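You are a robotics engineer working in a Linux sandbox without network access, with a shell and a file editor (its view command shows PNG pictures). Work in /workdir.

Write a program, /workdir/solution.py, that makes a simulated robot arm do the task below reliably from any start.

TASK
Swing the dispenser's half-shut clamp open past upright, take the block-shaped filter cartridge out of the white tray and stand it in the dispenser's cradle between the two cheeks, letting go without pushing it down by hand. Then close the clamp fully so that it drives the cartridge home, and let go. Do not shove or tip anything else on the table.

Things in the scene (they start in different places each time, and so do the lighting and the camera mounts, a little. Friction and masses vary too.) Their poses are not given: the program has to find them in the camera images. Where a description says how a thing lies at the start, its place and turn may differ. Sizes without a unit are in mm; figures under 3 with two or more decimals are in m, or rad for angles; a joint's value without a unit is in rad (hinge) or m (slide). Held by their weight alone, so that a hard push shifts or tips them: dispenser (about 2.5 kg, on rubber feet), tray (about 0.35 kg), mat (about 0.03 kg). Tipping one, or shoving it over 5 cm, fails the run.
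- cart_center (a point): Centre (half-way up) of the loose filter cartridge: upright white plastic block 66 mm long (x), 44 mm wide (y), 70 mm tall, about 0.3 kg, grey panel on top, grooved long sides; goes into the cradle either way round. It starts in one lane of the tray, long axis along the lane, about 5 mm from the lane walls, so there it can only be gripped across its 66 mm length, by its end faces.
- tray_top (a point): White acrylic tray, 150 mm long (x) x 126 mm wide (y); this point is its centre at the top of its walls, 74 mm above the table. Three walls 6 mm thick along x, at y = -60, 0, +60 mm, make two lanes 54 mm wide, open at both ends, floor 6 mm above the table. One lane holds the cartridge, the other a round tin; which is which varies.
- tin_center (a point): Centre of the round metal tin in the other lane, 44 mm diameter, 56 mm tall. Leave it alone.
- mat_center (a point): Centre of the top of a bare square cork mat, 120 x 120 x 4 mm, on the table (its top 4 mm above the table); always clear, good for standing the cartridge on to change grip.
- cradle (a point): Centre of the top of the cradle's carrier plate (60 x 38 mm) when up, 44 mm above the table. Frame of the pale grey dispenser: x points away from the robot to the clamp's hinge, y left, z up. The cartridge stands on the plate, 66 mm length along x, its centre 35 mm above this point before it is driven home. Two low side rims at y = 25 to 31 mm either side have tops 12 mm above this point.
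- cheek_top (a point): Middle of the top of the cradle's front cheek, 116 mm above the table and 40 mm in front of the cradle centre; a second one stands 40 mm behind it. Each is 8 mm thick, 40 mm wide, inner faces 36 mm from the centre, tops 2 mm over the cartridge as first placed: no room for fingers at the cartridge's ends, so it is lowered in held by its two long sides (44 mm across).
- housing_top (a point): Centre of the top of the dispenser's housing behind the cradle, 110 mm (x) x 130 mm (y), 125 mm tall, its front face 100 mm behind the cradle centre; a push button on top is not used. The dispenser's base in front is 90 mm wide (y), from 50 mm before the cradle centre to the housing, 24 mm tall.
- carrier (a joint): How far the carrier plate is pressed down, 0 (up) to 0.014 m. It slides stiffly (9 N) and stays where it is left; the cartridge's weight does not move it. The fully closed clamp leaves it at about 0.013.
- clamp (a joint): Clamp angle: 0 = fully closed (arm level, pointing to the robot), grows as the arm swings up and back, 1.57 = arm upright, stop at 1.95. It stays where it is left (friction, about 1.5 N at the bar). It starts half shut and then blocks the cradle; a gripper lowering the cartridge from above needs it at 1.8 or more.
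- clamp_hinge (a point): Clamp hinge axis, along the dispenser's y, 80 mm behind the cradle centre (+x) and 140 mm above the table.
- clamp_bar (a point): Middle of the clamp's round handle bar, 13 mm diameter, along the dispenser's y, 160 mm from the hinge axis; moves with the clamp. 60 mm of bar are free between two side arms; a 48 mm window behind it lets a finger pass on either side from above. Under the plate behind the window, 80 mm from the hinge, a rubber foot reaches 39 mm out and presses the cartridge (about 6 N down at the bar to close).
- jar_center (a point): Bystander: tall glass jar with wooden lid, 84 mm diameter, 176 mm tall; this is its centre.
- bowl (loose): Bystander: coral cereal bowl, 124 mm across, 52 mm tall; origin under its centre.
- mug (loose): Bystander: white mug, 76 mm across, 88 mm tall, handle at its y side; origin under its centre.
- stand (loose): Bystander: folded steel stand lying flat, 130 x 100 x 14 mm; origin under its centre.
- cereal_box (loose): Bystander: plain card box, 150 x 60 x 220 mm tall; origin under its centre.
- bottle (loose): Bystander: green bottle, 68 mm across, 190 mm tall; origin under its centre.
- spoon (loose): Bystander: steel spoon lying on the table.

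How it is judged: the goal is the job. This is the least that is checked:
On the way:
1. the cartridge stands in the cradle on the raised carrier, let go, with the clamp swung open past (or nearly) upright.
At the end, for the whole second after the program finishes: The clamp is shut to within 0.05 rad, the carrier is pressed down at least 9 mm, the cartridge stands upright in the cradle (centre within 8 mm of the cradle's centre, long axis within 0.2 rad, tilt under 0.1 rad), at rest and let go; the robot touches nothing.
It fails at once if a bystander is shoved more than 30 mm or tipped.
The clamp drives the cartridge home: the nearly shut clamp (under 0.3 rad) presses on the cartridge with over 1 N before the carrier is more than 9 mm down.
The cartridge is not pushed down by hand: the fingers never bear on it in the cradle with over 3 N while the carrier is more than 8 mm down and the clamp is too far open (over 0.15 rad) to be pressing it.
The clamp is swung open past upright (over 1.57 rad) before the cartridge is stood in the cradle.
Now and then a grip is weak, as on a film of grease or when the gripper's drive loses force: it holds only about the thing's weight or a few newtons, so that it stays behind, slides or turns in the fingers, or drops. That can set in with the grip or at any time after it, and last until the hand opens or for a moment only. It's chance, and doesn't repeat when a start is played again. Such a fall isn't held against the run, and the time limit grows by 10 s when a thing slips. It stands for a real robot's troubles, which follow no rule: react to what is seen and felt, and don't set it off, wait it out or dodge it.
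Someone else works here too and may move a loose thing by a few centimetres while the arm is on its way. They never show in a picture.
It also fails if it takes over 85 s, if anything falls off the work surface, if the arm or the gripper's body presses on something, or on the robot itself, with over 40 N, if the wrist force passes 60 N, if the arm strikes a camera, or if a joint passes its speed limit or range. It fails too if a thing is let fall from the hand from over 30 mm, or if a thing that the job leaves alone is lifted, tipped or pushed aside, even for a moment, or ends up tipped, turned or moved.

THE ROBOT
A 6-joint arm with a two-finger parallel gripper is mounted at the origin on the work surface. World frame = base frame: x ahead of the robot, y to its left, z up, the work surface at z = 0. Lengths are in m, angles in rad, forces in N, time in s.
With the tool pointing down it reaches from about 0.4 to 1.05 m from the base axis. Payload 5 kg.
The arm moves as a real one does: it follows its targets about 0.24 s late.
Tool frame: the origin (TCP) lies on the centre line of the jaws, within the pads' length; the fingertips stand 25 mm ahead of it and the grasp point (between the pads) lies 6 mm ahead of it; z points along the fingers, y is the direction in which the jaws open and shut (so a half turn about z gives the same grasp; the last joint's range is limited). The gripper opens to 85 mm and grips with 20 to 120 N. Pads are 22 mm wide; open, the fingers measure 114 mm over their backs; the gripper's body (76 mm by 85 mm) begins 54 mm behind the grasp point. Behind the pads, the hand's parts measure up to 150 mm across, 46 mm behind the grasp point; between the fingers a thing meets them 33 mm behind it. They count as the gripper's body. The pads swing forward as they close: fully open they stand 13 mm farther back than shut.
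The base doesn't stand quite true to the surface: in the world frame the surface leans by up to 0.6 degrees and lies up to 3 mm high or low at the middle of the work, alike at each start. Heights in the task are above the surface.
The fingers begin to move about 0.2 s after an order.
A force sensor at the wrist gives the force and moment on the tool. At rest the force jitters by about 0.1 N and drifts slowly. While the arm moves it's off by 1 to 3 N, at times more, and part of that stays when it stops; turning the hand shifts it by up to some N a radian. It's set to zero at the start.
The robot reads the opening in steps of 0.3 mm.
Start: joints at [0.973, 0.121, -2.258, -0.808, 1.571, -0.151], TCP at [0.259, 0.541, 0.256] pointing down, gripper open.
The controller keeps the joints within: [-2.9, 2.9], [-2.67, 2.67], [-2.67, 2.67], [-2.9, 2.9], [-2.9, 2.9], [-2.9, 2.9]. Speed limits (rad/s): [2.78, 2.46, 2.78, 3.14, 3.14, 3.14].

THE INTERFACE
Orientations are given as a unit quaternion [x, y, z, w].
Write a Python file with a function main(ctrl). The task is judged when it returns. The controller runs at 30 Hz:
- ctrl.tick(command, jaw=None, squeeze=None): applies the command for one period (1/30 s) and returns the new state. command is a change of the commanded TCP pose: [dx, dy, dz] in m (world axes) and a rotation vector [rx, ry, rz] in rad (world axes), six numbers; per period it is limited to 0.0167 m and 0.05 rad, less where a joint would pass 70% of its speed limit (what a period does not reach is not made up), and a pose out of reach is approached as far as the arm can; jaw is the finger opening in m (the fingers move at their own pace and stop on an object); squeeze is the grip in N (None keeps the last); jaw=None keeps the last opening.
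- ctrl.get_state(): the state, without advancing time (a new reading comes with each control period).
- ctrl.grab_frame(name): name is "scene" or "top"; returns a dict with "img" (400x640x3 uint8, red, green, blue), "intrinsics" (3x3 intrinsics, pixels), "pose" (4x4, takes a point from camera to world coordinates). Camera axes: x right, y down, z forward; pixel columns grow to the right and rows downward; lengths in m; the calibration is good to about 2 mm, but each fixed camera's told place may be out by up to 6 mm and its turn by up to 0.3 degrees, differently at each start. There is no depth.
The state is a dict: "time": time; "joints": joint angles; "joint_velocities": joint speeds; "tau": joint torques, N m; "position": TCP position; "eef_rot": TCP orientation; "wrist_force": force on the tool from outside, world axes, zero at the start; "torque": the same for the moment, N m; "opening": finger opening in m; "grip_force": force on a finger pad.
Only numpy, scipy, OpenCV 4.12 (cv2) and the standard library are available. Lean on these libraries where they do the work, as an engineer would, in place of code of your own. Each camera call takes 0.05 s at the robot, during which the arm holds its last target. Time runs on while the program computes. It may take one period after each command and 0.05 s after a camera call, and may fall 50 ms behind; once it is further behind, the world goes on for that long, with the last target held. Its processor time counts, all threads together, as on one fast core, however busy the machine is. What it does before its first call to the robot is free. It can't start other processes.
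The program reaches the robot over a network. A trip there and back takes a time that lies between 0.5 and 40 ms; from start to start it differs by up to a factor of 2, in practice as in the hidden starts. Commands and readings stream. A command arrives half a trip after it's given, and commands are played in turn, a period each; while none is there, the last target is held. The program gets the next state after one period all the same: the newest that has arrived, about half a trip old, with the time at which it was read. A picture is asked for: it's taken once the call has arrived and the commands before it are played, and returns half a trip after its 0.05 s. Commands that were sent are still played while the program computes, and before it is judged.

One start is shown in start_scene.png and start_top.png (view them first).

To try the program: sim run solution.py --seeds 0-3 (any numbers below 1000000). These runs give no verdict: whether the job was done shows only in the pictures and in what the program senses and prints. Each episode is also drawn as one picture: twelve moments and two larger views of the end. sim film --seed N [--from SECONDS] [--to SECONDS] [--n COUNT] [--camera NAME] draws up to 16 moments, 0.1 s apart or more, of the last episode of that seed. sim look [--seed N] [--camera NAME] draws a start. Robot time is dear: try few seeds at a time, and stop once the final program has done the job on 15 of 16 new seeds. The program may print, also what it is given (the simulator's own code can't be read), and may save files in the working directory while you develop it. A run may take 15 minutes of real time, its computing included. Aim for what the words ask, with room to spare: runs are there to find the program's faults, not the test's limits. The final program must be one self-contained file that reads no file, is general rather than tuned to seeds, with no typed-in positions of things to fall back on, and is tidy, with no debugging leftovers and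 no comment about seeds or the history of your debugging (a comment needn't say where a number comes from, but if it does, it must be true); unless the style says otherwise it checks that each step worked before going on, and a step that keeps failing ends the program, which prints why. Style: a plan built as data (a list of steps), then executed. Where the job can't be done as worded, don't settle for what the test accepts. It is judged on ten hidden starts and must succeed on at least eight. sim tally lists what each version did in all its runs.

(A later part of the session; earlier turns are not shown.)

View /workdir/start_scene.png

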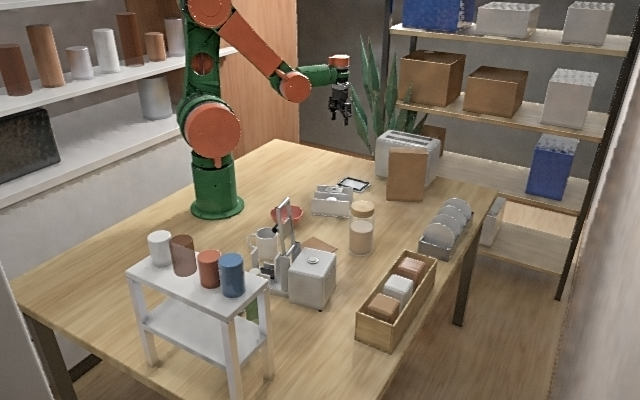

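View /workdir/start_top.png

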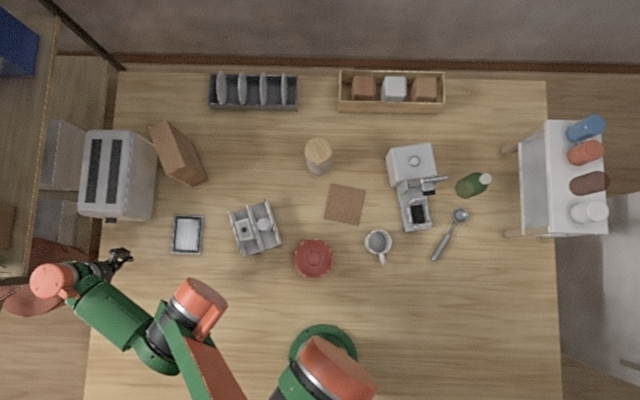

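```bash
cd /workdir && cat -n solution.py | sed -n 1,420p
```

```bash
cd /workdir && cat -n solution.py | sed -n 421,900p
```

```bash
cd /workdir && cat rec.py; sim tally
```

```text
     1	"""Open the dispenser's clamp, move the cartridge from the tray to the cradle, and clamp it home.
     2	
     3	The job is the list PLAN at the end of this file. Things are found by fitting their shapes to the top
     4	camera's picture, and that camera's pose is corrected by watching the arm's own wrist cap. The arm is
     5	stiff, so the clamp is pushed with shut fingers rather than gripped, and hard stops are met at a creep.
     6	
     7	A thing's pose is (x, y, yaw) on the table. A hand pose is (x, y, z, yaw, lean_x, lean_y): the TCP, the
     8	heading of the tool's x axis, and a rotation vector that leans the tool away from straight down.
     9	Shapes are given in mm, everything else in m, rad, N and s.
    10	"""
    11	from collections import Counter, deque, namedtuple
    12	from itertools import product
    13	
    14	import cv2
    15	import numpy as np
    16	from scipy.ndimage import gaussian_filter1d
    17	from scipy.optimize import least_squares, minimize
    18	from scipy.spatial.transform import Rotation
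    19	
    20	# The robot; links, wrist cap and table plane (height, slope along x, slope along y) were measured on it.
    21	RATE, MAX_SHIFT, MAX_SPIN, LAG_PERIODS = 30, 0.0165, 0.049, 8
    22	SHOULDER_HEIGHT, UPPER_ARM, FOREARM, WRIST_LINK, SIDE_OFFSET, TOOL = 0.3491, 0.4156, 0.4133, 0.2575, 0.0903, 0.2065
    23	CAP_HEIGHT, CAP_RADIUS = 0.277, 0.0335
    24	SURFACE = (0.0021, -0.0035, -0.0022)
    25	MIN_FOLD = 0.197  # shoulder to wrist joint with the elbow just short of its limit
    26	JOINT_SPEEDS = 0.55 * np.array([2.78, 2.46, 2.78, 3.14])
    27	FINGERTIP, OPEN_FINGERTIP, FORCE_SENSOR = 0.025, 0.012, -0.175  # along the tool, from the TCP
    28	FINGER_HALF_WIDTH, JAW_OPEN, SQUEEZE = 0.011, 0.085, 20.0
    29	
    30	# The things.
    31	WORK_CENTRE, WORK_SIZE = (0.60, 0.0, 0.0), (0.72, 1.24)
    32	CARTRIDGE_LENGTH, CARTRIDGE_WIDTH, CARTRIDGE_HEIGHT = 0.066, 0.044, 0.070
    33	TRAY_FLOOR, MAT_TOP, CARRIER_TOP, RIM_TOP, CHEEK_TOP = 0.006, 0.004, 0.044, 0.056, 0.116
    34	HINGE, CLAMP_RADIUS, BAR_RADIUS = np.array([0.080, 0.0, 0.140]), 0.160, 0.0065
    35	BODY_BOXES = [(100, 210, -65, 65, 4, 125), (-44, -36, -20, 20, 40, 116), (-50, 100, -45, 45, 4, 24)]
    36	CLAMP_BOXES = [(20, 160, 33, 37, -4, 4), (20, 160, -37, -33, -4, 4), (156, 164, -34, 34, -3, 3),
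    37	               (59, 107, -30, 30, 3, 5), (74, 86, -16, 16, -39, -29)]
    38	
    39	# The way the job is done.
    40	GRIP_HEIGHT = 0.054  # TCP above the cartridge's bottom
    41	OVER_BYSTANDERS, OVER_CLAMP = 0.27, 0.37  # TCP heights for travel
    42	CLAMP_OPEN, CLAMP_HANDOVER = 1.885, 1.0
    43	MAX_SLIDE = 0.034  # farthest the cartridge can slide down in the fingers without falling
    44	TRIES = 3
    45	
    46	
    47	class Fault(Exception):
    48	    """A step went wrong."""
    49	
    50	
    51	class Moved(Fault):
    52	    """The dispenser is no longer where it was seen."""
    53	
    54	
    55	# ---------------------------------------------------------------- geometry
    56	
    57	def turn(yaw):
    58	    c, s = np.cos(yaw), np.sin(yaw)
    59	    return np.array([[c, -s, 0.0], [s, c, 0.0], [0.0, 0.0, 1.0]])
    60	
    61	
    62	def to_world(pose, local):
    63	    """World points of points on a thing that stands on the table."""
    64	    points = np.asarray(local, float) @ turn(pose[2]).T + (pose[0], pose[1], 0.0)
    65	    points[..., 2] += SURFACE[0] + points[..., :2] @ SURFACE[1:]
    66	    return points
    67	
    68	
    69	def to_local(pose, points):
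    70	    return (np.asarray(points) - to_world(pose, (0, 0, 0))) @ turn(pose[2])
    71	
    72	
    73	def clamp_axes(angle):
    74	    """Rows: along the clamp's arm, along its bar, and the way it opens; in the dispenser's frame."""
    75	    c, s = np.cos(angle), np.sin(angle)
    76	    return np.array([[-c, 0.0, s], [0.0, 1.0, 0.0], [s, 0.0, c]])
    77	
    78	
    79	def corners(*limits):
    80	    """The corners of the box with limits x0, x1, y0, y1, z0, z1."""
    81	    return np.array(list(product(*np.reshape(limits, (3, 2))))) / 1000
    82	
    83	
    84	def half_turns(angle):
    85	    """The angle, less whole half turns."""
    86	    return (angle + np.pi / 2) % np.pi - np.pi / 2
    87	
    88	
    89	def orientation(hands):
    90	    lean = np.concatenate([hands[..., 4:], np.zeros_like(hands[..., :1])], axis=-1)
    91	    return Rotation.from_rotvec(lean) * Rotation.from_rotvec(hands[..., 3:4] * (0, 0, 1)) * Rotation([1, 0, 0, 0])
    92	
    93	
    94	def posture(hands):
    95	    """Joints 1 to 4 for each hand pose, and the distance from the shoulder to the wrist joint."""
    96	    up = orientation(hands).apply((0, 0, -1))
    97	    x, y, z = (hands[:, :3] + TOOL * up).T
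    98	    heading = np.arctan2(y, x) - np.arcsin(SIDE_OFFSET / np.hypot(x, y))
    99	    c, s = np.cos(heading), np.sin(heading)
   100	    link = np.pi / 2 + np.arctan2(c * up[:, 0] + s * up[:, 1], up[:, 2])
   101	    out, rise = c * x + s * y - WRIST_LINK * np.sin(link), z - WRIST_LINK * np.cos(link) - SHOULDER_HEIGHT
   102	    fold = np.hypot(out, rise)
   103	    elbow = np.arccos(np.clip((fold ** 2 - UPPER_ARM ** 2 - FOREARM ** 2) / (2 * UPPER_ARM * FOREARM), -1, 1))
   104	    shoulder = np.arctan2(out, rise) - np.arctan2(FOREARM * np.sin(elbow), UPPER_ARM + FOREARM * np.cos(elbow))
   105	    return np.c_[heading, shoulder, -elbow, link - shoulder - elbow], fold
   106	
   107	
   108	def within_reach(hands):
   109	    """The hand poses, with those too near the base leaned outward just enough to be reached."""
   110	    hands = np.array(hands, float)
   111	    for _ in range(40):
   112	        joints, fold = posture(hands)
   113	        lack = np.maximum(MIN_FOLD - fold, 0)
   114	        if lack.max() < 1e-4:
   115	            break
   116	        hands[:, 4:] += 4 * lack[:, None] * np.c_[-np.sin(joints[:, 0]), np.cos(joints[:, 0])]
   117	    return hands
   118	
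   119	
   120	def sweep(start, end):
   121	    """Closely spaced hand poses from start to end, going around the base."""
   122	    ends = np.array([start, end], float)
   123	    ends[:, :2] = np.c_[np.hypot(ends[:, 0], ends[:, 1]), np.arctan2(ends[:, 1], ends[:, 0])]
   124	    hands = np.linspace(*ends, 2 + int(np.abs(ends[1] - ends[0]).max() / 0.01))
   125	    hands[:, :2] = hands[:, :1] * np.c_[np.cos(hands[:, 1]), np.sin(hands[:, 1])]
   126	    return hands
   127	
   128	
   129	def arm_hides(hand, eye, points):
   130	    """Whether the arm at this hand pose is in the way from the eye to any of the points."""
   131	    heading, shoulder, elbow, _ = posture(np.array([hand]))[0][0]
   132	
   133	    def along(angle):
   134	        return np.array([np.sin(angle), 0, np.cos(angle)]) @ turn(heading).T
   135	
   136	    left = turn(heading)[:, 1]
   137	    knee = SIDE_OFFSET * left + (0, 0, SHOULDER_HEIGHT) + UPPER_ARM * along(shoulder)
   138	    wrist = knee + FOREARM * along(shoulder - elbow)
   139	    limbs = [(hand[:3], hand[:3] + (0, 0, CAP_HEIGHT), 0.055), (hand[:3] + (0, 0, TOOL), wrist, 0.05),
   140	             (wrist, wrist - 0.09 * left, 0.075), (wrist - 0.05 * left, knee - 0.05 * left, 0.05),
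   141	             (knee + 0.06 * left, knee - 0.02 * left, 0.125)]
   142	    rays = (points - eye) / np.linalg.norm(points - eye, axis=1, keepdims=True)
   143	    return any(np.linalg.norm(np.cross(np.linspace(a, b, 10)[:, None] - eye, rays), axis=2).min() < radius
   144	               for a, b, radius in limbs)
   145	
   146	
   147	# ---------------------------------------------------------------- vision
   148	
   149	class View:
   150	    """Averaged pictures of one camera, split into brightness and colour."""
   151	
   152	    def __init__(self, frames, correction=np.zeros(6)):
   153	        self.frame = frames[0]
   154	        self.aim(correction)
   155	        self.rgb = np.mean([frame["img"] for frame in frames], axis=0, dtype=np.float32)
   156	        r, g, b = cv2.split(np.log(self.rgb + 8))
   157	        self.bright = cv2.transform(self.rgb, np.full((1, 3), 1 / 3))
   158	        self.warmth, self.tint = r - b, r + b - 2 * g
   159	        self.colour = cv2.merge([self.bright / np.median(self.bright[::4, ::4]), self.warmth])
   160	        self.wood = np.median(self.plan(self.warmth, WORK_CENTRE, 0.0, WORK_SIZE, 0.02))
   161	        self.grey = np.clip(2.0 - 3.0 * np.hypot(self.warmth, self.tint) / self.wood, 0, 1)
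   162	
   163	    def aim(self, correction):
   164	        """Take the camera to be shifted and turned from its told pose by `correction`."""
   165	        pose = np.array(self.frame["pose"])
   166	        pose[:3, 3] += correction[:3]
   167	        pose[:3, :3] = Rotation.from_rotvec(correction[3:]).as_matrix() @ pose[:3, :3]
   168	        self.eye = pose[:3, 3]
   169	        self.matrix = np.asarray(self.frame["intrinsics"]) @ np.linalg.inv(pose)[:3]
   170	
   171	    def project(self, points):
   172	        h = points @ self.matrix[:, :3].T + self.matrix[:, 3]
   173	        return h[..., :2] / h[..., 2:]
   174	
   175	    def plan(self, image, pose, height, size, cell):
   176	        """The image as a map of the level `height` around a pose: rows along its x, columns along its y."""
   177	        n = np.round(np.array(size) / cell / 2).astype(int)
   178	        corners = np.array([(-1, -1), (1, -1), (1, 1), (-1, 1)]) * n
   179	        pixels = self.project(to_world(pose, np.c_[corners * cell, [height] * 4]))
   180	        warp = cv2.getPerspectiveTransform(np.float32(corners + n)[:, ::-1].copy(), np.float32(pixels))
   181	        return cv2.warpPerspective(image, warp, (2 * n[1] + 1, 2 * n[0] + 1), borderMode=cv2.BORDER_REPLICATE,
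   182	                                   flags=cv2.INTER_LINEAR | cv2.WARP_INVERSE_MAP)
   183	
   184	
   185	def rectangle(x0, x1, y0, y1, yaw, half, cell):
   186	    """Soft mask of a turned rectangle, in a plan that reaches `half` cells from its centre."""
   187	    i, j = np.mgrid[-half:half + 1, -half:half + 1] * cell * 1000
   188	    x, y = np.cos(yaw) * i + np.sin(yaw) * j, np.cos(yaw) * j - np.sin(yaw) * i
   189	    depth = np.minimum(np.minimum(x - x0, x1 - x), np.minimum(y - y0, y1 - y))
   190	    return np.float32(np.clip(depth / (cell * 1000) + 0.5, 0, 1))
   191	
   192	
   193	def mean_under(plan, mask):
   194	    return cv2.filter2D(plan, -1, mask / mask.sum(), borderType=cv2.BORDER_REPLICATE)
   195	
   196	
   197	def search(score_map, yaws, centre, cell):
   198	    """Pose and score of the best cell in the plans score_map(yaw) around `centre`."""
   199	    best = None, -np.inf
   200	    for yaw in yaws:
   201	        scores = score_map(yaw)
   202	        _, top, _, (column, row) = cv2.minMaxLoc(scores)
   203	        if top > best[1]:
   204	            offset = (np.array([row, column]) - np.array(scores.shape) // 2) * cell
   205	            best = np.array([*(offset + centre[:2]), yaw]), top
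   206	    return best
   207	
   208	
   209	def polish(score, pose, steps):
   210	    """Pose and score at the maximum of score(pose) near the given pose."""
   211	    result = minimize(lambda d: -score(pose + d * steps), np.zeros(3), method="Nelder-Mead",
   212	                      options={"initial_simplex": np.eye(4, 3, -1), "xatol": 0.03, "fatol": 1.0})
   213	    return pose + result.x * steps, -result.fun
   214	
   215	
   216	def segments(ends):
   217	    """Points along each of the segments between pairs of ends."""
   218	    ends = np.array(ends) / 1000
   219	    return ends[:, :1] + np.linspace(0.1, 0.9, 12)[:, None] * (ends[:, 1:] - ends[:, :1])
   220	
   221	
   222	def steps_across(image, pixels, reach):
   223	    """Change of the image across each point of each segment."""
   224	    along = pixels[:, -1:] - pixels[:, :1]
   225	    normal = along[..., ::-1] * (reach, -reach) / np.linalg.norm(along, axis=2, keepdims=True)
   226	    left, right = (cv2.remap(image, np.float32(pixels + side * normal), None, cv2.INTER_CUBIC) for side in (1, -1))
   227	    return left - right
   228	
   229	
   230	def fit_dispenser(view, pose, clamp=None, loaded=True):
   231	    """Refine the dispenser's pose on those edges of housing, base and carrier that show from above."""
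   232	    eye = to_local(pose, view.eye)
   233	    side = np.sign(eye[1])
   234	    ends = [((105, -64, 124), (205, -64, 124)), ((105, 64, 124), (205, 64, 124)), ((209, -60, 124), (209, 60, 124)),
   235	            ((-45, -45 * side, 23), (40, -45 * side, 23)), ((-50, -40, 6), (-50, 40, 6))]
   236	    ends += [((-30, y, 44), (30, y, 44)) for y in (-19, 19)] + [((x, -19, 44), (x, 19, 44)) for x in (-30, 30)]
   237	    if abs(eye[1]) > 0.12:
   238	        ends += [((105, 65 * side, 6), (205, 65 * side, 6)), ((-45, 45 * side, 6), (60, 45 * side, 6))]
   239	    else:
   240	        ends += [((-45, 45 * side, 23), (60, 45 * side, 23))]
   241	    edges = segments(ends)
   242	
   243	    covers = [corners(-44, 44 if loaded else -36, -22, 22, CARRIER_TOP * 1000, CHEEK_TOP * 1000)]
   244	    if clamp is not None:
   245	        covers.append(HINGE + np.r_[corners(0, 166, -38, 38, -6, 6), corners(*CLAMP_BOXES[-1])] @ clamp_axes(clamp))
   246	    hulls = [cv2.convexHull(np.float32(view.project(to_world(pose, cover)))) for cover in covers]
   247	    shows = np.array([[all(cv2.pointPolygonTest(hull, pixel, True) < -1.5 for hull in hulls) for pixel in edge]
   248	                      for edge in view.project(to_world(pose, edges))])
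   249	    shares = (shows / np.maximum(shows.sum(axis=1, keepdims=True), 1))[..., None]
   250	
   251	    for reach in (2.0, 0.8):
   252	        image = cv2.GaussianBlur(view.colour, (0, 0), reach / 2)
   253	
   254	        def score(trial):
   255	            steps = steps_across(image, view.project(to_world(trial, edges)), reach)
   256	            return np.sqrt(np.linalg.norm((steps * shares).sum(axis=1), axis=1) + 0.02) @ shows.mean(axis=1)
   257	
   258	        pose, _ = polish(score, pose, reach * np.array([0.002, 0.002, 0.012]))
   259	    return pose
   260	
   261	
   262	def centre_cradle(view, pose):
   263	    """Shift the pose to the middle between the bright tops of the cheeks and of the rims of the empty cradle."""
   264	    cell, reach = 0.00025, 18
   265	    shift = np.zeros(3)
   266	    for axis, size, height, spacing in ((0, (0.12, 0.03), CHEEK_TOP, 0.040), (1, (0.04, 0.12), RIM_TOP, 0.028)):
   267	        profile = view.plan(view.bright, pose, height, size, cell).mean(axis=1 - axis)
   268	        ridges = gaussian_filter1d(profile, 4) - gaussian_filter1d(profile, 16)
   269	        middles = [len(ridges) // 2 + side * round(spacing / cell) for side in (-1, 1)]
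   270	        offsets = [np.argmax(ridges[middle - reach:middle + reach + 1]) - reach for middle in middles]
   271	        shift[axis] = cell * np.mean([offset for offset in offsets if abs(offset) < reach] or 0)
   272	    return pose + turn(pose[2]) @ shift
   273	
   274	
   275	def find_dispenser(view, centre, size):
   276	    """The dispenser is a grey housing and base with wood around them and a black carrier plate."""
   277	    cell, half = 0.008, 31
   278	    top, base = (view.plan(view.grey, centre, z, size, cell) for z in (0.125, 0.024))
   279	    black = np.clip(1.6 - 2 * view.colour[..., 0], 0, 1) * view.grey
   280	    black = view.plan(black, centre, CARRIER_TOP, size, cell)
   281	
   282	    def score_map(yaw):
   283	        def part(*limits):
   284	            return rectangle(*limits, yaw, half, cell)
   285	
   286	        return (mean_under(top, part(100, 210, -65, 65))
   287	                - mean_under(top, part(100, 234, -89, 89) - part(100, 210, -65, 65))
   288	                + mean_under(base, part(-50, 100, -45, 45))
   289	                - mean_under(base, part(-74, 60, -69, 69) - part(-50, 60, -45, 45))
   290	                + 0.5 * mean_under(black, part(-30, 30, -19, 19)))
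   291	
   292	    pose, score = search(score_map, np.arange(-0.9, 0.91, 0.06), centre, cell)
   293	    if score < 1.2:
   294	        raise Fault("the dispenser is not to be seen")
   295	    return fit_dispenser(view, pose)
   296	
   297	
   298	def box_edges(boxes, eyes):
   299	    """Edges of boxes, and for each eye their weights: zero unless the edge is on its box's outline."""
   300	    ends, weights = [], []
   301	    for limits in np.reshape(boxes, (-1, 3, 2)):
   302	        facing = (eyes[:, :, None] * 1000 - limits) * (-1, 1) > 0
   303	        for axis, a, b in np.ndindex(3, 2, 2):
   304	            i, j = (axis + 1) % 3, (axis + 2) % 3
   305	            edge = limits.T.copy()
   306	            edge[:, i], edge[:, j] = limits[i, a], limits[j, b]
   307	            length = np.ptp(limits[axis])
   308	            if length > 25:
   309	                ends.append(edge)
   310	                weights.append(np.sqrt(length) * (facing[:, i, a] != facing[:, j, b]))
   311	    return segments(ends), np.transpose(weights)
   312	
   313	
   314	def outline_scores(view, pixels, weights):
   315	    """Weighted edge strength of each of many outlines (pixels: outline, edge, point, column and row)."""
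   316	    steps = steps_across(view.colour, pixels.reshape(-1, *pixels.shape[2:]), 0.8)
   317	    steps = steps.reshape(*pixels.shape[:2], 2, -1, 2).mean(axis=3)
   318	    strength = np.tanh(np.linalg.norm(steps, axis=3) / 0.15).mean(axis=2)
   319	    return (strength * weights).sum(axis=1) / weights.sum(axis=1)
   320	
   321	
   322	def find_clamp_angle(top, scene, dispenser):
   323	    """The angle at which the clamp's outline best fits both views; the scene view is first lined up on the body."""
   324	    points, weights = box_edges(BODY_BOXES, to_local(dispenser, [scene.eye]))
   325	    shifts = np.mgrid[-5:5.1:0.5, -5:5.1:0.5].reshape(2, -1).T
   326	    fits = outline_scores(scene, scene.project(to_world(dispenser, points)) + shifts[:, None, None], weights)
   327	    scene_shift = shifts[np.argmax(fits - 0.002 * (shifts ** 2).sum(axis=1))]
   328	
   329	    angles = np.arange(-0.1, 2.05, 0.01)
   330	    axes = np.array([clamp_axes(angle) for angle in angles])
   331	    total = 0
   332	    for view, shift in ((top, 0), (scene, scene_shift)):
   333	        points, weights = box_edges(CLAMP_BOXES, axes @ (to_local(dispenser, view.eye) - HINGE))
   334	        pixels = view.project(to_world(dispenser, HINGE + points @ axes[:, None])) + shift
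   335	        total = total + outline_scores(view, pixels, weights)
   336	    return angles[np.argmax(gaussian_filter1d(total, 3.0))]
   337	
   338	
   339	def housing_shift(before, after, dispenser):
   340	    """By how many pixels the top of the dispenser's housing has shifted between two views of one camera."""
   341	    reach = 16
   342	    hull = np.int32(cv2.convexHull(np.float32(before.project(to_world(dispenser, corners(96, 218, -73, 73, 112, 132))))))
   343	    x, y, w, h = cv2.boundingRect(hull)
   344	    mask = cv2.fillConvexPoly(np.zeros((h, w), np.float32), hull - (x, y), 1.0)
   345	    old, new = (cv2.getRectSubPix(view.bright, (w + 2 * reach, h + 2 * reach), (x + (w - 1) / 2, y + (h - 1) / 2))
   346	                for view in (before, after))
   347	    old, new = (np.tanh((image - cv2.GaussianBlur(image, (0, 0), 2.0)) / 10) for image in (old, new))
   348	    mask *= cv2.dilate(before.grey, np.ones((3, 3)))[y:y + h, x:x + w]
   349	    match = cv2.matchTemplate(new, old[reach:-reach, reach:-reach] * mask, cv2.TM_CCORR)
   350	    return np.hypot(*(np.array(cv2.minMaxLoc(match)[3]) - reach))
   351	
   352	
   353	def find_mat(view, centre, size):
   354	    """The mat is an even square with sharp edges, a little warmer in colour than the wood; nearer ones win."""
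   355	    cell, half = 0.004, 14
   356	    plan = view.plan(cv2.merge([np.log(view.bright + 8) / 3, view.warmth, view.tint]), centre, MAT_TOP, size, cell)
   357	    warmer = plan[..., 1] - view.wood
   358	    foreign = np.float32((warmer < -0.13) | (warmer > 0.3) | (np.abs(plan[..., 2] - np.median(plan[..., 2])) > 0.18))
   359	    wooden = 1 - cv2.dilate(foreign, np.ones((5, 5)))
   360	    texture = np.abs(plan - cv2.blur(plan, (5, 5))).sum(axis=2)
   361	    warmer = cv2.blur(warmer, (19, 19)) - cv2.blur(warmer * wooden, (49, 49)) / (cv2.blur(wooden, (49, 49)) + 1e-3)
   362	    distance = cell * np.hypot(*(np.indices(warmer.shape) - np.array(warmer.shape)[:, None, None] // 2))
   363	    inside = 10 * np.minimum(warmer, 0.03) - cv2.blur(3 * foreign + 40 * texture, (19, 19)) - distance
   364	    slopes = [np.gradient(plan, axis=axis) * wooden[..., None] for axis in (0, 1)]
   365	
   366	    def score_map(yaw):
   367	        sides = []
   368	        for angle in (yaw, yaw + np.pi / 2):
   369	            slope = cv2.addWeighted(slopes[0], np.cos(angle), slopes[1], np.sin(angle), 0)
   370	            slope = mean_under(slope, rectangle(-2, 2, -50, 50, angle, half, cell))
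   371	            edge = np.tanh(np.sqrt(cv2.transform(slope ** 2, np.ones((1, 3)))) / 0.02)
   372	            for reach in (-0.06 / cell, 0.06 / cell):
   373	                shift = np.array([[1, 0, reach * np.sin(angle)], [0, 1, reach * np.cos(angle)]])
   374	                sides.append(cv2.warpAffine(edge, shift, edge.shape[::-1]))
   375	        return np.min(sides, axis=0) + np.mean(sides, axis=0) + inside
   376	
   377	    return search(score_map, np.arange(0, np.pi / 2, np.pi / 24), centre, cell)
   378	
   379	
   380	def cartridge_top(yaw, half, cell):
   381	    """How the cartridge's top looks: white rim, grey panel, dark dot."""
   382	    radius = np.hypot(*np.mgrid[-half:half + 1, -half:half + 1]) * cell
   383	    look = (0.65 + 0.35 * rectangle(-33, 33, -22, 22, yaw, half, cell)
   384	            - 0.25 * rectangle(-27, 27, -15, 15, yaw, half, cell) - 0.55 * np.clip((0.007 - radius) / cell + 0.5, 0, 1))
   385	    return cv2.GaussianBlur(np.float32(look), (0, 0), 0.002 / cell)
   386	
   387	
   388	def fit_cartridge(view, pose, floor):
   389	    """Refined pose of a cartridge standing at the height `floor`, and how well its top matches."""
   390	    template = cartridge_top(0, 24, 0.0015)[:, 8:-8]
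   391	
   392	    def score(trial):
   393	        plan = view.plan(view.bright, trial, floor + CARTRIDGE_HEIGHT, (0.072, 0.048), 0.0015)
   394	        return cv2.matchTemplate(plan, template, cv2.TM_CCOEFF_NORMED)[0, 0]
   395	
   396	    return polish(score, pose, np.array([0.002, 0.002, 0.08]))
   397	
   398	
   399	def find_cartridge(view, floor, centre, size):
   400	    cell, half = 0.003, 12
   401	    bright, grey = (view.plan(image, centre, floor + CARTRIDGE_HEIGHT, size, cell) for image in (view.bright, view.grey))
   402	    grey = cv2.blur(grey, (11, 11))[half:-half, half:-half]
   403	
   404	    def score_map(yaw):
   405	        mask = np.round(rectangle(-36, 36, -24, 24, yaw, half, cell))
   406	        match = cv2.matchTemplate(bright, cartridge_top(yaw, half, cell), cv2.TM_CCOEFF_NORMED, mask=mask)
   407	        return np.nan_to_num(match, posinf=0, neginf=0) * grey
   408	
   409	    pose, _ = search(score_map, np.arange(0, np.pi, np.pi / 12), centre, cell)
   410	    return fit_cartridge(view, pose, floor)
   411	
   412	
   413	def hemmed_in(view, cartridge):
   414	    """Whether something grey, such as the tray, takes the fingers' room beside the cartridge's long sides."""
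   415	    grey = view.plan(view.grey, cartridge, CARTRIDGE_HEIGHT, (0.03, 0.14), 0.002)
   416	    return max(grey[:, :10].mean(), grey[:, -10:].mean()) > 0.5
   417	
   418	
   419	def find_cap(view, position, axes):
   420	    """Where the centre of the orange wrist cap is, and the pixel at which it shows (None if it doesn't)."""
```

```text
   421	    centre = position - CAP_HEIGHT * axes[:, 2]
   422	    away = (centre - view.eye) @ axes
   423	    angles = np.arctan2(away[1], away[0]) + np.linspace(-1.5, 1.5, 31)
   424	    spokes = np.c_[np.cos(angles), np.sin(angles)]
   425	    radii = CAP_RADIUS + np.arange(-0.014, 0.014, 0.0002)
   426	    pixels = view.project(centre + (spokes @ axes.T[:2])[:, None] * radii[:, None])
   427	    orange = cv2.GaussianBlur(view.rgb[..., 0] - view.rgb[..., 1], (0, 0), 0.7)
   428	    profiles = cv2.remap(orange, np.float32(pixels), None, cv2.INTER_CUBIC, borderMode=cv2.BORDER_REPLICATE)
   429	    drops = profiles[:, :-14] - profiles[:, 14:]
   430	    rim = spokes * radii[7 + drops.argmax(axis=1), None]
   431	    fit = least_squares(lambda shift: np.linalg.norm(rim - shift, axis=1) - CAP_RADIUS, np.zeros(2),
   432	                        loss="cauchy", f_scale=0.0006)
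   433	    if np.percentile(np.abs(fit.fun), 75) > 0.0013:
   434	        return None
   435	    return centre, view.project(centre + axes[:, :2] @ fit.x)
   436	
   437	
   438	def fit_camera(view, sightings):
   439	    """The correction of the camera's pose that best explains the cap sightings, given its told accuracy."""
   440	    centres, pixels = (np.array(column) for column in zip(*sightings))
   441	    spread = np.repeat([0.003, 0.0025], 3)
   442	
   443	    def errors(scaled):
   444	        view.aim(scaled * spread)
   445	        return np.r_[(view.project(centres) - pixels).ravel() / 0.25, scaled]
   446	
   447	    return least_squares(errors, np.zeros(6), loss="soft_l1", f_scale=2.0).x * spread
   448	
   449	
   450	# ---------------------------------------------------------------- motion
   451	
   452	Contact = namedtuple("Contact", "height wrench")
   453	
   454	
   455	class Arm:
   456	    """Smooth moves of the hand, with the commanded pose kept in step with the controller's."""
   457	
   458	    def __init__(self, ctrl):
   459	        self.ctrl = ctrl
   460	        self.state = ctrl.get_state()
   461	        self.track = deque([self.position], maxlen=5)
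   462	        self.wrenches = deque([self.wrench], maxlen=18)
   463	        self.jaw = JAW_OPEN
   464	        self.held_width = None
   465	        self.pad_forces = []  # since the cartridge was lifted
   466	        self.sent = self.position, Rotation.from_quat(self.state["eef_rot"])
   467	        x_axis = self.sent[1].apply((1, 0, 0))
   468	        self.hand = np.r_[self.position, np.arctan2(x_axis[1], x_axis[0]), 0, 0]
   469	
   470	    @property
   471	    def position(self):
   472	        return np.array(self.state["position"])
   473	
   474	    @property
   475	    def wrench(self):
   476	        return np.r_[self.state["wrist_force"], self.state["torque"]]
   477	
   478	    def usual_wrench(self):
   479	        """The wrist force and moment a moment ago."""
   480	        return np.median(list(self.wrenches)[:12], axis=0)
   481	
   482	    def latest_wrench(self):
   483	        return np.mean(list(self.wrenches)[-7:], axis=0)
   484	
   485	    def tick(self, hand, reachable=None):
   486	        """Command a hand pose for one period; `reachable` is its leaned form if that is known already."""
   487	        reachable = within_reach([hand])[0] if reachable is None else reachable
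   488	        shift, spin = reachable[:3] - self.sent[0], (orientation(reachable) * self.sent[1].inv()).as_rotvec()
   489	        shift *= MAX_SHIFT / max(np.linalg.norm(shift), MAX_SHIFT)
   490	        spin *= MAX_SPIN / max(np.linalg.norm(spin), MAX_SPIN)
   491	        self.state = self.ctrl.tick(np.r_[shift, spin], jaw=self.jaw, squeeze=SQUEEZE)
   492	        self.hand, self.sent = np.array(hand), (self.sent[0] + shift, Rotation.from_rotvec(spin) * self.sent[1])
   493	        self.track.append(self.position)
   494	        self.wrenches.append(self.wrench)
   495	        self.pad_forces.append(self.state["grip_force"])
   496	
   497	    def wait(self, seconds):
   498	        for _ in range(round(seconds * RATE)):
   499	            self.tick(self.hand)
   500	
   501	    def settle(self):
   502	        """Wait until the hand is at rest. If the controller has cut a command short, go on from where it got to."""
   503	        for period in range(2 * RATE):
   504	            self.tick(self.hand)
   505	            if period >= 7 and np.ptp(self.track, axis=0).max() < 0.001:
   506	                break
   507	        if np.linalg.norm(self.position - self.sent[0]) > 0.007:
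   508	            self.sent = self.position, Rotation.from_quat(self.state["eef_rot"])
   509	
   510	    def trajectory(self, legs):
   511	        """Hand poses, one a period, along legs of (hand pose, speed), smoothed so that the arm hardly rings."""
   512	        hands, speeds = [self.hand], []
   513	        for goal, speed in legs:
   514	            leg = sweep(hands[-1], goal)[1:]
   515	            hands += list(leg)
   516	            speeds += [speed] * len(leg)
   517	        leaned = within_reach(hands)
   518	        change = np.diff(leaned, axis=0)
   519	        durations = np.max([np.linalg.norm(change[:, :3], axis=1) / speeds, np.linalg.norm(change[:, 3:], axis=1) / 1.35,
   520	                            (np.abs(np.diff(posture(leaned)[0], axis=0)) / JOINT_SPEEDS).max(axis=1)], axis=0)
   521	        times = np.r_[0, np.cumsum(durations + 1e-6)]
   522	        span = 16 if max(speeds) > 0.16 else 10
   523	        kernel = np.convolve(np.ones(span) / span, np.ones(3) / 3)
   524	        ticks = np.arange(1 - len(kernel), times[-1] * RATE + len(kernel)) / RATE
   525	        return np.transpose([np.convolve(np.interp(ticks, times, column), kernel, "valid")
   526	                             for column in np.transpose(hands)])[1:]
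   527	
   528	    def move(self, legs, force_limit=25.0):
   529	        """Follow the legs; backs off and raises a Fault on a collision, and stops if the cartridge is lost."""
   530	        hands = self.trajectory(legs)
   531	        start_force = self.usual_wrench()[:3]
   532	        for i, reachable in enumerate(within_reach(hands)):
   533	            self.tick(hands[i], reachable)
   534	            if i > 1.5 * LAG_PERIODS and np.linalg.norm(self.wrench[:3] - start_force) > force_limit:
   535	                for _ in range(2 * LAG_PERIODS):
   536	                    self.tick(hands[max(i - 2 * LAG_PERIODS, 0)])
   537	                raise Fault("the hand met an obstacle")
   538	            if self.lost_cartridge():
   539	                speed = hands[i] - hands[max(i - 1, 0)]
   540	                for share in np.linspace(1, 0, 8):
   541	                    self.tick(self.hand + share * speed)
   542	                raise Fault("the cartridge slipped out of the fingers")
   543	
   544	    def feel(self, stages, force, baseline=None):
   545	        """Creep down through stages of (hand pose, speed) until the force changes by `force`; the Contact or None."""
   546	        stages = [stage for stage in stages if stage[0][2] < self.hand[2]]
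   547	        speed, acceleration, doubtful = 0.0, 0.08, np.inf
   548	        for (goal, top_speed), (_, next_speed) in zip(stages, stages[1:] + stages[-1:]):
   549	            while (distance := np.linalg.norm(goal[:3] - self.hand[:3])) > 1e-6:
   550	                braking = np.sqrt(next_speed ** 2 + 2 * acceleration * distance)
   551	                speed = min(speed + acceleration / RATE, top_speed, braking)
   552	                self.tick(self.hand + (goal - self.hand) * min(1.0, speed / RATE / distance))
   553	                if self.lost_cartridge():
   554	                    raise Fault("the cartridge slipped out of the fingers")
   555	                usual = self.usual_wrench() if baseline is None else baseline
   556	                if np.linalg.norm((self.wrench - usual)[:3]) > force:
   557	                    contact = self.ease_off(usual)
   558	                    if np.linalg.norm(contact.wrench[:3]) > force + 2.0 or abs(contact.height - doubtful) < 0.003:
   559	                        return contact
   560	                    speed, doubtful = 0.0, contact.height
   561	        return None
   562	
   563	    def ease_off(self, usual):
   564	        """Quickly take back what has been commanded beyond a contact, and note the hardest push."""
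   565	        height, pushes = self.position[2], [self.wrench - usual]
   566	        for lift in (0.006, 0.003, 0, 0, 0, 0, 0):
   567	            self.tick(np.r_[self.hand[:2], height + lift, self.hand[3:]])
   568	            pushes.append(self.wrench - usual)
   569	        return Contact(height, max(pushes, key=lambda push: np.linalg.norm(push[:3])))
   570	
   571	    def lost_cartridge(self):
   572	        return self.held_width is not None and self.state["opening"] < self.held_width - 0.008
   573	
   574	    def slipped(self):
   575	        """Whether the grip has been weak or has slid: in a sound one the pad force stays as it is."""
   576	        return np.ptp(self.pad_forces) > 0.3 or min(self.pad_forces) < 0.85 * SQUEEZE
   577	
   578	    def grip(self, width):
   579	        self.jaw = 0.0
   580	        for _ in range(RATE):
   581	            before = self.state["opening"]
   582	            self.tick(self.hand)
   583	            if self.state["grip_force"] > 0.5 and abs(self.state["opening"] - before) < 1e-4:
   584	                break
   585	        if abs(self.state["opening"] - width) > 0.004:
   586	            raise Fault(f"the jaws shut to {self.state['opening'] * 1000:.0f} mm, not {width * 1000:.0f} mm")
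   587	        self.held_width = width
   588	
   589	    def release(self):
   590	        self.held_width = None
   591	        self.jaw = min(self.state["opening"] + 0.022, JAW_OPEN)
   592	        for _ in range(RATE):
   593	            self.tick(self.hand)
   594	            if self.state["opening"] > self.jaw - 0.003:
   595	                break
   596	
   597	    def upright(self, point, yaw):
   598	        """The hand pose pointing down at `point`, with the jaws as at `yaw` and the last joint mid-range."""
   599	        heading = np.arctan2(point[1], point[0])
   600	        yaw = self.hand[3] + half_turns(yaw - self.hand[3])
   601	        if abs(yaw - heading) > 2.3:
   602	            yaw = heading + half_turns(yaw - heading)
   603	        return np.r_[point, yaw, 0, 0]
   604	
   605	
   606	def raised(hand, height):
   607	    return np.r_[hand[:2], hand[2] + height, hand[3:]]
   608	
   609	
   610	def level(hand, height):
   611	    """The hand pose moved straight up to at least `height`, and no longer leaning."""
   612	    return np.r_[hand[:2], max(hand[2], height), hand[3], 0, 0]
   613	
   614	
   615	# ---------------------------------------------------------------- the job
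   616	
   617	class Job:
   618	    """What is known of the scene, and the actions and checks that the plan is made of."""
   619	
   620	    def __init__(self, ctrl):
   621	        self.ctrl = ctrl
   622	        self.arm = Arm(ctrl)
   623	        self.correction, self.sightings = np.zeros(6), []
   624	        self.top = self.scene = None  # the views of the last look
   625	        self.dispenser = self.clamp = self.mat = self.cartridge = None
   626	        self.floor = TRAY_FLOOR  # height of what the cartridge stands on
   627	        self.grip_point = None  # the TCP from the middle of the gripped cartridge's bottom, in the hand's axes
   628	        self.seated = self.pressed = False
   629	
   630	    # Seeing.
   631	
   632	    def picture(self, count=1):
   633	        """A view from the top camera with the arm at rest, whose wrist cap refines that camera's pose."""
   634	        before = self.arm.state
   635	        view = View([self.ctrl.grab_frame("top") for _ in range(count)], self.correction)
   636	        after = self.ctrl.get_state()
   637	        sighting = find_cap(view, np.mean([before["position"], after["position"]], axis=0),
   638	                            Rotation.from_quat(after["eef_rot"]).as_matrix())
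   639	        if sighting:
   640	            self.sightings.append(sighting)
   641	            self.correction = fit_camera(view, self.sightings)
   642	            view.aim(self.correction)
   643	        return view
   644	
   645	    def observe(self):
   646	        """Find the dispenser and its clamp, and the cartridge unless it is in the hand or under the clamp."""
   647	        self.top, self.scene = self.picture(2), View([self.ctrl.grab_frame("scene")])
   648	        area = (WORK_CENTRE, WORK_SIZE) if self.dispenser is None else ((*self.dispenser[:2], 0), (0.6, 0.46))
   649	        self.dispenser = find_dispenser(self.top, *area)
   650	        self.clamp = find_clamp_angle(self.top, self.scene, self.dispenser)
   651	        if not self.arm.held_width and not (self.seated and self.clamp < np.pi / 2):
   652	            self.locate_cartridge()
   653	        self.refit_dispenser()
   654	
   655	    def refit_dispenser(self):
   656	        loaded = self.floor == CARRIER_TOP
   657	        self.dispenser = fit_dispenser(self.top, self.dispenser, self.clamp, loaded)
   658	        if self.clamp > np.pi / 2 and not loaded:
   659	            self.dispenser = centre_cradle(self.top, self.dispenser)
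   660	
   661	    def locate_cartridge(self):
   662	        self.seated = False
   663	        pose, match = find_cartridge(self.top, CARRIER_TOP, (*self.dispenser[:2], 0), (0.11, 0.11))
   664	        if match > 0.7:
   665	            offset = pose - self.dispenser
   666	            self.cartridge, self.floor = pose, CARRIER_TOP
   667	            self.seated = np.hypot(*offset[:2]) < 0.007 and abs(half_turns(offset[2])) < 0.15
   668	            return
   669	        if self.cartridge is not None:
   670	            pose, match = find_cartridge(self.top, MAT_TOP, (*self.cartridge[:2], 0), (0.18, 0.18))
   671	        if match < 0.7:
   672	            pose, match = find_cartridge(self.top, MAT_TOP, WORK_CENTRE, WORK_SIZE)
   673	        if match < 0.7:
   674	            raise Fault("no upright cartridge is to be seen")
   675	        on_mat = self.mat is not None and np.abs(to_local(self.mat, (*pose[:2], 0))).max() < 0.07
   676	        self.cartridge, self.floor = pose, TRAY_FLOOR if hemmed_in(self.top, pose) else MAT_TOP if on_mat else 0.0
   677	
   678	    def survey(self):
   679	        self.observe()
   680	        mat, match = find_mat(self.top, (*(self.dispenser[:2] + self.cartridge[:2]) / 2, 0), (0.64, 0.9))
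   681	        if match < 0.3:
   682	            raise Fault("the mat is not to be seen")
   683	        self.mat = mat
   684	
   685	    def look(self):
   686	        """Go to the nearest place where the arm hides neither the dispenser nor the cartridge, and observe."""
   687	        grid = np.array([(x, y, 0.0) for x in (-1, 0, 1) for y in (-1, 0, 1)])
   688	        subject = self.dispenser if self.arm.held_width else self.cartridge
   689	        points = np.r_[to_world(self.dispenser, grid * (0.14, 0.075, 0) + (0.08, 0, 0.1)),
   690	                       to_world(subject, grid * (0.05, 0.07, 0) + (0, 0, CARTRIDGE_HEIGHT))]
   691	        places = [np.array([r * np.cos(a), r * np.sin(a), OVER_BYSTANDERS, self.arm.hand[3], 0, 0])
   692	                  for r in (0.47, 0.55) for a in np.arange(-0.8, 1.3, 0.07)]
   693	        places.sort(key=lambda place: np.linalg.norm(place[:2] - self.arm.hand[:2])
   694	                    + np.linalg.norm(place[:2] - subject[:2]))
   695	        place = next((place for place in places
   696	                      if not self.near_clamp(place) and not arm_hides(place, self.top.eye, points)), places[-1])
   697	        self.travel(self.arm.upright(place[:3], place[3]))
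   698	        self.observe()
   699	
   700	    def refine(self):
   701	        """With the hand close to its work, refine the camera's pose and with it the poses of the last look."""
   702	        view = self.picture()
   703	        self.top.aim(self.correction)
   704	        self.refit_dispenser()
   705	        if not self.arm.held_width:
   706	            self.cartridge, _ = fit_cartridge(self.top, self.cartridge, self.floor)
   707	        return view
   708	
   709	    def confirm_dispenser(self):
   710	        """The arm hides the dispenser from above by now, but the scene camera shows whether it has been moved."""
   711	        if housing_shift(self.scene, View([self.ctrl.grab_frame("scene")]), self.dispenser) > 1.2:
   712	            raise Moved("the dispenser has been moved")
   713	
   714	    # Getting about.
   715	
   716	    def near_clamp(self, hands):
   717	        x, y, _ = to_local(self.dispenser, hands[..., :3]).T
   718	        return np.any((np.abs(y) < 0.125) & (np.abs(x - 0.06) < 0.2))
   719	
   720	    def travel(self, *stops, speed=0.47):
   721	        """Rise, cross above everything in the way, come down on the first pose and go on through the others."""
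   722	        start, end = self.arm.hand, stops[0]
   723	        height = max(OVER_CLAMP if self.near_clamp(sweep(start, end)) else OVER_BYSTANDERS, end[2])
   724	        self.arm.move([(level(start, height), 0.33), (level(end, height), speed)] + [(stop, 0.33) for stop in stops])
   725	        self.arm.settle()
   726	
   727	    # The clamp.
   728	
   729	    def at_bar(self, angle, lean, behind, depth):
   730	        """The hand pose, leaning to the hinge, with its axis `behind` the bar's and its fingertips `depth` past it."""
   731	        forward, _, up = clamp_axes(lean)
   732	        tip = HINGE + CLAMP_RADIUS * clamp_axes(angle)[0] - behind * forward - depth * up
   733	        hand = self.arm.upright(to_world(self.dispenser, tip + FINGERTIP * up), self.dispenser[2])
   734	        hand[4:] = lean * turn(self.dispenser[2])[:2, 1]
   735	        return hand
   736	
   737	    def beside_bar(self, angle, side, gap, depth):
   738	        """The hand pose with the fingers' side before (-1) or behind (+1) the bar, leaning only for reach."""
   739	        behind = side * (FINGER_HALF_WIDTH + BAR_RADIUS + gap)
   740	        hands = np.array([self.at_bar(angle, lean, behind, depth) for lean in np.arange(0, 0.6, 0.02)])
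   741	        return hands[np.argmax(posture(hands)[1] >= MIN_FOLD)]
   742	
   743	    def on_bar(self, angle, gap=0.0, behind=0.0):
   744	        """The hand pose with its fingertips on the bar, leaning roughly the way the bar is to be pressed."""
   745	        return self.at_bar(angle, 0.3 + 0.3 * angle, behind, -BAR_RADIUS - gap)
   746	
   747	    def approach_bar(self, side, gap, depth):
   748	        """Come down well clear of the bar and close in on it level, the way in which it yields."""
   749	        self.arm.jaw = 0.0
   750	        self.travel(self.beside_bar(self.clamp, side, 0.04, depth))
   751	        self.refine()
   752	        self.confirm_dispenser()
   753	        self.arm.move([(self.beside_bar(self.clamp, side, gap, depth), 0.1)], force_limit=12.0)
   754	        self.arm.wait(0.2)
   755	        self.confirm_dispenser()
   756	
   757	    def open_clamp(self):
   758	        """Push the bar with the fingers' side. While it is low they rise faster than it, so that friction helps."""
   759	        low = np.interp(self.clamp, (0.9, 1.3), (1, 0))
   760	        self.approach_bar(-1, np.interp(self.clamp, (0.6, 1.2), (0.006, 0.012)), 0.012 + 0.020 * low)
   761	        self.arm.move([(self.beside_bar(self.clamp + swing, -1, 0, 0.010 + 0.013 * low * np.exp(-swing / 0.25)),
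   762	                        np.interp(swing, (0, 0.25), (0.07 - 0.04 * low, 0.12)))
   763	                       for swing in np.linspace(0, CLAMP_OPEN - self.clamp, 20)], force_limit=18.0)
   764	        self.arm.move([(self.beside_bar(CLAMP_OPEN, -1, 0.012, 0.004), 0.1)])
   765	
   766	    def close_clamp(self):
   767	        """Draw the bar forward with the fingers' side, then press it down to its stop with their tips."""
   768	        arm, angle = self.arm, min(self.clamp, CLAMP_HANDOVER)
   769	        if self.clamp > CLAMP_HANDOVER:
   770	            self.approach_bar(1, 0.012, 0.011)
   771	            arm.move([(self.beside_bar(a, 1, 0, np.interp(a, (CLAMP_HANDOVER, 1.4), (0.019, 0.011))), 0.12)
   772	                      for a in np.linspace(self.clamp, CLAMP_HANDOVER, 12)], force_limit=15.0)
   773	            arm.move([(self.on_bar(angle, 0.025, 0.025), 0.12), (self.on_bar(angle, 0.012), 0.12)])
   774	        else:
   775	            arm.jaw = 0.0
   776	            self.travel(self.on_bar(angle, 0.02))
   777	        self.confirm_dispenser()
   778	        free = arm.usual_wrench()
   779	        arm.move([(self.on_bar(a), 0.1) for a in np.linspace(angle, min(angle, 0.19), 12)], force_limit=15.0)
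   780	        stop = arm.feel([(self.on_bar(a), 0.015 if a > 0.015 else 0.003) for a in np.arange(0.18, -0.04, -0.02)],
   781	                        12.0, free)
   782	        arm.move([(self.on_bar(0.0, 0.06), 0.15)], force_limit=35.0)
   783	        self.pressed = stop is not None and stop.height - self.on_bar(0.0)[2] < 0.03 * CLAMP_RADIUS
   784	        if not self.pressed:
   785	            raise Fault("the clamp did not come down on its stop")
   786	
   787	    # The cartridge.
   788	
   789	    def pick(self, width):
   790	        """Grip the cartridge across its length or its width, lift it a little, and weigh it."""
   791	        arm = self.arm
   792	        arm.jaw = JAW_OPEN
   793	
   794	        def at(height):
   795	            yaw = self.cartridge[2] + (np.pi / 2 if width == CARTRIDGE_LENGTH else 0)
   796	            return arm.upright(to_world(self.cartridge, (0, 0, self.floor + height)), yaw)
   797	
   798	        grazing = CARTRIDGE_HEIGHT + OPEN_FINGERTIP
   799	        dip = 0.05 * np.linalg.norm(within_reach([at(grazing)])[0, 4:])  # of the lower finger if the hand leans
   800	        self.travel(at(grazing + dip + 0.009))
   801	        view = self.refine()
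   802	        if width == CARTRIDGE_LENGTH:
   803	            mat, match = find_mat(view, (*self.mat[:2], 0), (0.3, 0.3))
   804	            self.mat = mat if match > 1.0 else self.mat
   805	        if arm.feel([(at(grazing + dip + 0.002), 0.025), (at(grazing - 0.004), 0.005)], 3.0):
   806	            raise Fault("a finger came down on something")
   807	        for _ in range(TRIES):
   808	            arm.move([(at(GRIP_HEIGHT), 0.07)], force_limit=8.0)
   809	            arm.wait(0.2)
   810	            empty = arm.latest_wrench()
   811	            arm.grip(width)
   812	            self.grip_point = (arm.position - to_world(self.cartridge, (0, 0, self.floor))) @ turn(arm.hand[3])
   813	            weight, imbalance = self.weigh(at(GRIP_HEIGHT + 0.012), empty)
   814	            sound = weight > 1.2 and not arm.slipped()
   815	            if sound and abs(imbalance) < 0.010:
   816	                self.floor = MAT_TOP
   817	                return
   818	            arm.feel([(at(GRIP_HEIGHT + 0.002), 0.009), (at(GRIP_HEIGHT - 0.001), 0.003)], 2.0)
   819	            arm.release()
   820	            if sound:
   821	                raise Fault("the cartridge was gripped off its middle")
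   822	            print("         the grip is weak, gripping anew")
   823	        raise Fault("the grip stays weak")
   824	
   825	    def weigh(self, hand, empty):
   826	        """Lift to `hand`; the weight gained since the wrench `empty`, and its offset along the pads."""
   827	        arm = self.arm
   828	        arm.move([(hand, 0.1)])
   829	        arm.pad_forces = []
   830	        arm.wait(0.25)
   831	        _, _, lift, moment_x, moment_y, _ = arm.latest_wrench() - empty
   832	        tool = Rotation.from_quat(arm.state["eef_rot"]).as_matrix()[:2]
   833	        offset = np.array([moment_y, -moment_x]) / max(-lift, 1.0) + FORCE_SENSOR * tool[:, 2]
   834	        return -lift, offset @ tool[:, 0]
   835	
   836	    def slack(self):
   837	        """How much lower than gripped the cartridge may hang."""
   838	        return MAX_SLIDE if self.arm.slipped() else 0.004
   839	
   840	    def stand_on_mat(self):
   841	        """Stand the cartridge square to the dispenser, so that a camera error cancels between here and there."""
   842	        spot = np.r_[self.mat[:2], self.dispenser[2]]
   843	        yaw = spot[2] + (np.pi / 2 if self.arm.held_width == CARTRIDGE_LENGTH else 0)
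   844	        hand = self.arm.upright(to_world(spot, (0, 0, MAT_TOP + self.grip_point[2])), yaw)
   845	        self.travel(raised(hand, MAX_SLIDE + 0.004), speed=0.38)
   846	        self.cartridge = spot
   847	        stages = [(self.slack() + 0.003, 0.045), (0.0015, 0.009), (-0.012, 0.003)]
   848	        if not self.arm.feel([(raised(hand, height), speed) for height, speed in stages], 2.0):
   849	            raise Fault("the cartridge did not touch down")
   850	        self.arm.release()
   851	
   852	    def over_cradle(self, height, y=0.0):
   853	        """The hand pose that holds the cartridge's bottom at this height, over the cradle or to its side."""
   854	        hand = self.arm.upright(to_world(self.dispenser, (0, y, height + self.grip_point[2])), self.dispenser[2])
   855	        hand[:3] += self.grip_point[0] * turn(hand[3])[:, 0]
   856	        return hand
   857	
   858	    def stand_in_cradle(self):
   859	        """Come in from the side, in front of the open clamp, let the cartridge down, and leave the same way."""
   860	        arm, at = self.arm, self.over_cradle
   861	        side, clear = 0.14 * np.sign(to_local(self.dispenser, arm.hand[:3])[1]), OVER_BYSTANDERS - GRIP_HEIGHT
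   862	        self.travel(at(clear, side), at(clear), speed=0.38)
   863	        self.confirm_dispenser()
   864	        arm.move([(at(CHEEK_TOP + self.slack() + 0.004), 0.15)])
   865	        arm.settle()
   866	        self.refine()
   867	        self.confirm_dispenser()
   868	        self.lower_into_cradle()
   869	        arm.release()
   870	        self.cartridge = self.dispenser
   871	        arm.move([(at(clear), 0.25), (at(clear, side), 0.3)])
   872	
   873	    def lower_into_cradle(self):
   874	        """Feel the way down to the carrier, stepping away from a cheek or a rim on which the cartridge catches."""
   875	        arm, at = self.arm, self.over_cradle
   876	        speeds = [(CHEEK_TOP + 0.002, 0.012), (CHEEK_TOP - 0.003, 0.008), (RIM_TOP + self.slack(), 0.035),
   877	                  (CARRIER_TOP + 0.002, 0.01), (CARRIER_TOP - 0.016, 0.003)]
   878	        caught_at = np.inf
   879	        for _ in range(5):
   880	            contact = arm.feel([(at(height), speed) for height, speed in speeds], 2.0)
   881	            if not contact:
   882	                raise Fault("the cartridge did not touch down")
   883	            short = contact.height - at(CARRIER_TOP)[2]
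   884	            force, moment = contact.wrench[:3], contact.wrench[3:]
   885	            _, sideways, up = force @ turn(self.dispenser[2])
   886	            carrier_yields = 6 < up < 13 and abs(sideways) < 0.8 * up
   887	            if short < 0.003 or (short < self.slack() and (carrier_yields or abs(short - caught_at) < 0.003)):
   888	                return
   889	            if short > MAX_SLIDE:
   890	                self.confirm_dispenser()
   891	
   892	            # The moment about a point below the cartridge points away from the contact, flat or glancing.
   893	            moment = moment + np.cross((0, 0, GRIP_HEIGHT + 0.03 - FORCE_SENSOR), force)
   894	            way = turn(self.dispenser[2])[:, 0 if short > MAX_SLIDE + RIM_TOP - CARRIER_TOP else 1]
   895	            self.dispenser = self.dispenser + 0.002 * way * np.sign(way[:2] @ (moment[1], -moment[0]))
   896	            caught_at = short
   897	            arm.move([(at(CARRIER_TOP + short + 0.003), 0.05)])
   898	        raise Fault("the cartridge keeps catching on the cradle")
   899	
   900	    def recover(self, fault):
```

```text

# ---- development recorder
import pickle as _pk, time as _tm, os as _os
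class _Rec:
    def __init__(s,c): s.c=c; s.L=[]; s.F=[]; s.E=[]; s.n=f'data/r{int(_tm.time()*1000)}_{_os.getpid()}.pkl'; s.tag=''
    def tick(s,cmd,jaw=None,squeeze=None):
        st=s.c.tick(cmd,jaw=jaw,squeeze=squeeze); s.L.append(dict(st,cmd=np.array(cmd),tag=s.tag))
        if np.linalg.norm(st['wrist_force'])>35: s.save()
        return st
    def get_state(s): return s.c.get_state()
    def grab_frame(s,n):
        f=s.c.grab_frame(n); s.F.append((n,f,s.c.get_state(),s.tag)); return f
    def save(s): _pk.dump((s.L,s.F,s.E),open(s.n,'wb'))
np.set_printoptions(precision=4,suppress=True,linewidth=200)
_main=main
def _wrap(cls,name,after):
    f=getattr(cls,name)
    def g(self,*a,**k):
        r=f(self,*a,**k); after(self,r,a); return r
    setattr(cls,name,g)
def _obs(j,r,a):
    j.ctrl.E.append((j.arm.state['time'],j.dispenser.copy(),j.clamp,j.cartridge.copy(),j.floor,j.correction.copy()))
    if VERBOSE: print(f"    {j.arm.state['time']:.1f} disp",j.dispenser,'clamp %.2f'%j.clamp,'cart',j.cartridge,j.floor,'n',len(j.sightings))
_wrap(Job,'observe',_obs); _wrap(Job,'refine',lambda j,r,a:j.ctrl.E.append((j.arm.state['time'],j.dispenser.copy(),j.clamp,j.cartridge.copy(),j.floor,j.correction.copy(),'refine')))
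_wrap(Job,'weigh',lambda j,r,a:print('    grip',(j.grip_point*1000).round(1),'w %.1f imb %.1f'%(r[0],r[1]*1000),j.arm.slipped()))
_wrap(Job,'slack',lambda j,r,a:r>.01 and print('    SLIPPED'))
_pk0=Job.pick
def _feel(arm,r,a): r and print('    feel %.1f'%((r.height-a[0][-1][0][2])*1000),r.wrench.round(2),'at %.1f'%arm.state['time'])
_wrap(Arm,'feel',_feel)
VERBOSE=True
_wrap(Job,'pick',lambda j,r,a:0)

def main(ctrl):
    r=_Rec(ctrl); print(r.n)
    try: _main(r)
    finally: r.save()

PLAN=[Step(s.name,[(getattr(Job,a[0].__name__),*a[1:]) for a in s.actions],s.check) for s in PLAN]
version 1, cap.py: 16 runs, on seeds 0-15; peak wrist force 0 N, highest fall 0 mm, largest shift of a thing to be left alone 0 mm
version 2, e1.py: 1 runs, on seeds 0; peak wrist force 61 N, highest fall 0 mm, largest shift of a thing to be left alone 0 mm
version 3, e1.py: 1 runs, on seeds 0; peak wrist force 15 N, highest fall 0 mm, largest shift of a thing to be left alone 4 mm
version 4, dev.py: 1 runs, on seeds 0; peak wrist force 16 N, highest fall 0 mm, largest shift of a thing to be left alone 0 mm
version 5, dev.py: 1 runs, on seeds 0; peak wrist force 15 N, highest fall 0 mm, largest shift of a thing to be left alone 0 mm
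version 6, dev.py: 4 runs, on seeds 0-3; peak wrist force 62 N, highest fall 0 mm, largest shift of a thing to be left alone 0 mm
version 7, dev.py: 6 runs, on seeds 2-7; peak wrist force 48 N, highest fall 1 mm, largest shift of a thing to be left alone 0 mm
version 8, dev.py: 4 runs, on seeds 3,6,8-9; peak wrist force 30 N, highest fall 0 mm, largest shift of a thing to be left alone 0 mm
version 9, dev.py: 4 runs, on seeds 10-13; peak wrist force 61 N, highest fall 0 mm, largest shift of a thing to be left alone 0 mm
version 10, dev.py: 8 runs, on seeds 11,14-20; peak wrist force 26 N, highest fall 0 mm, largest shift of a thing to be left alone 0 mm
The program as it stands hasn't run.
```

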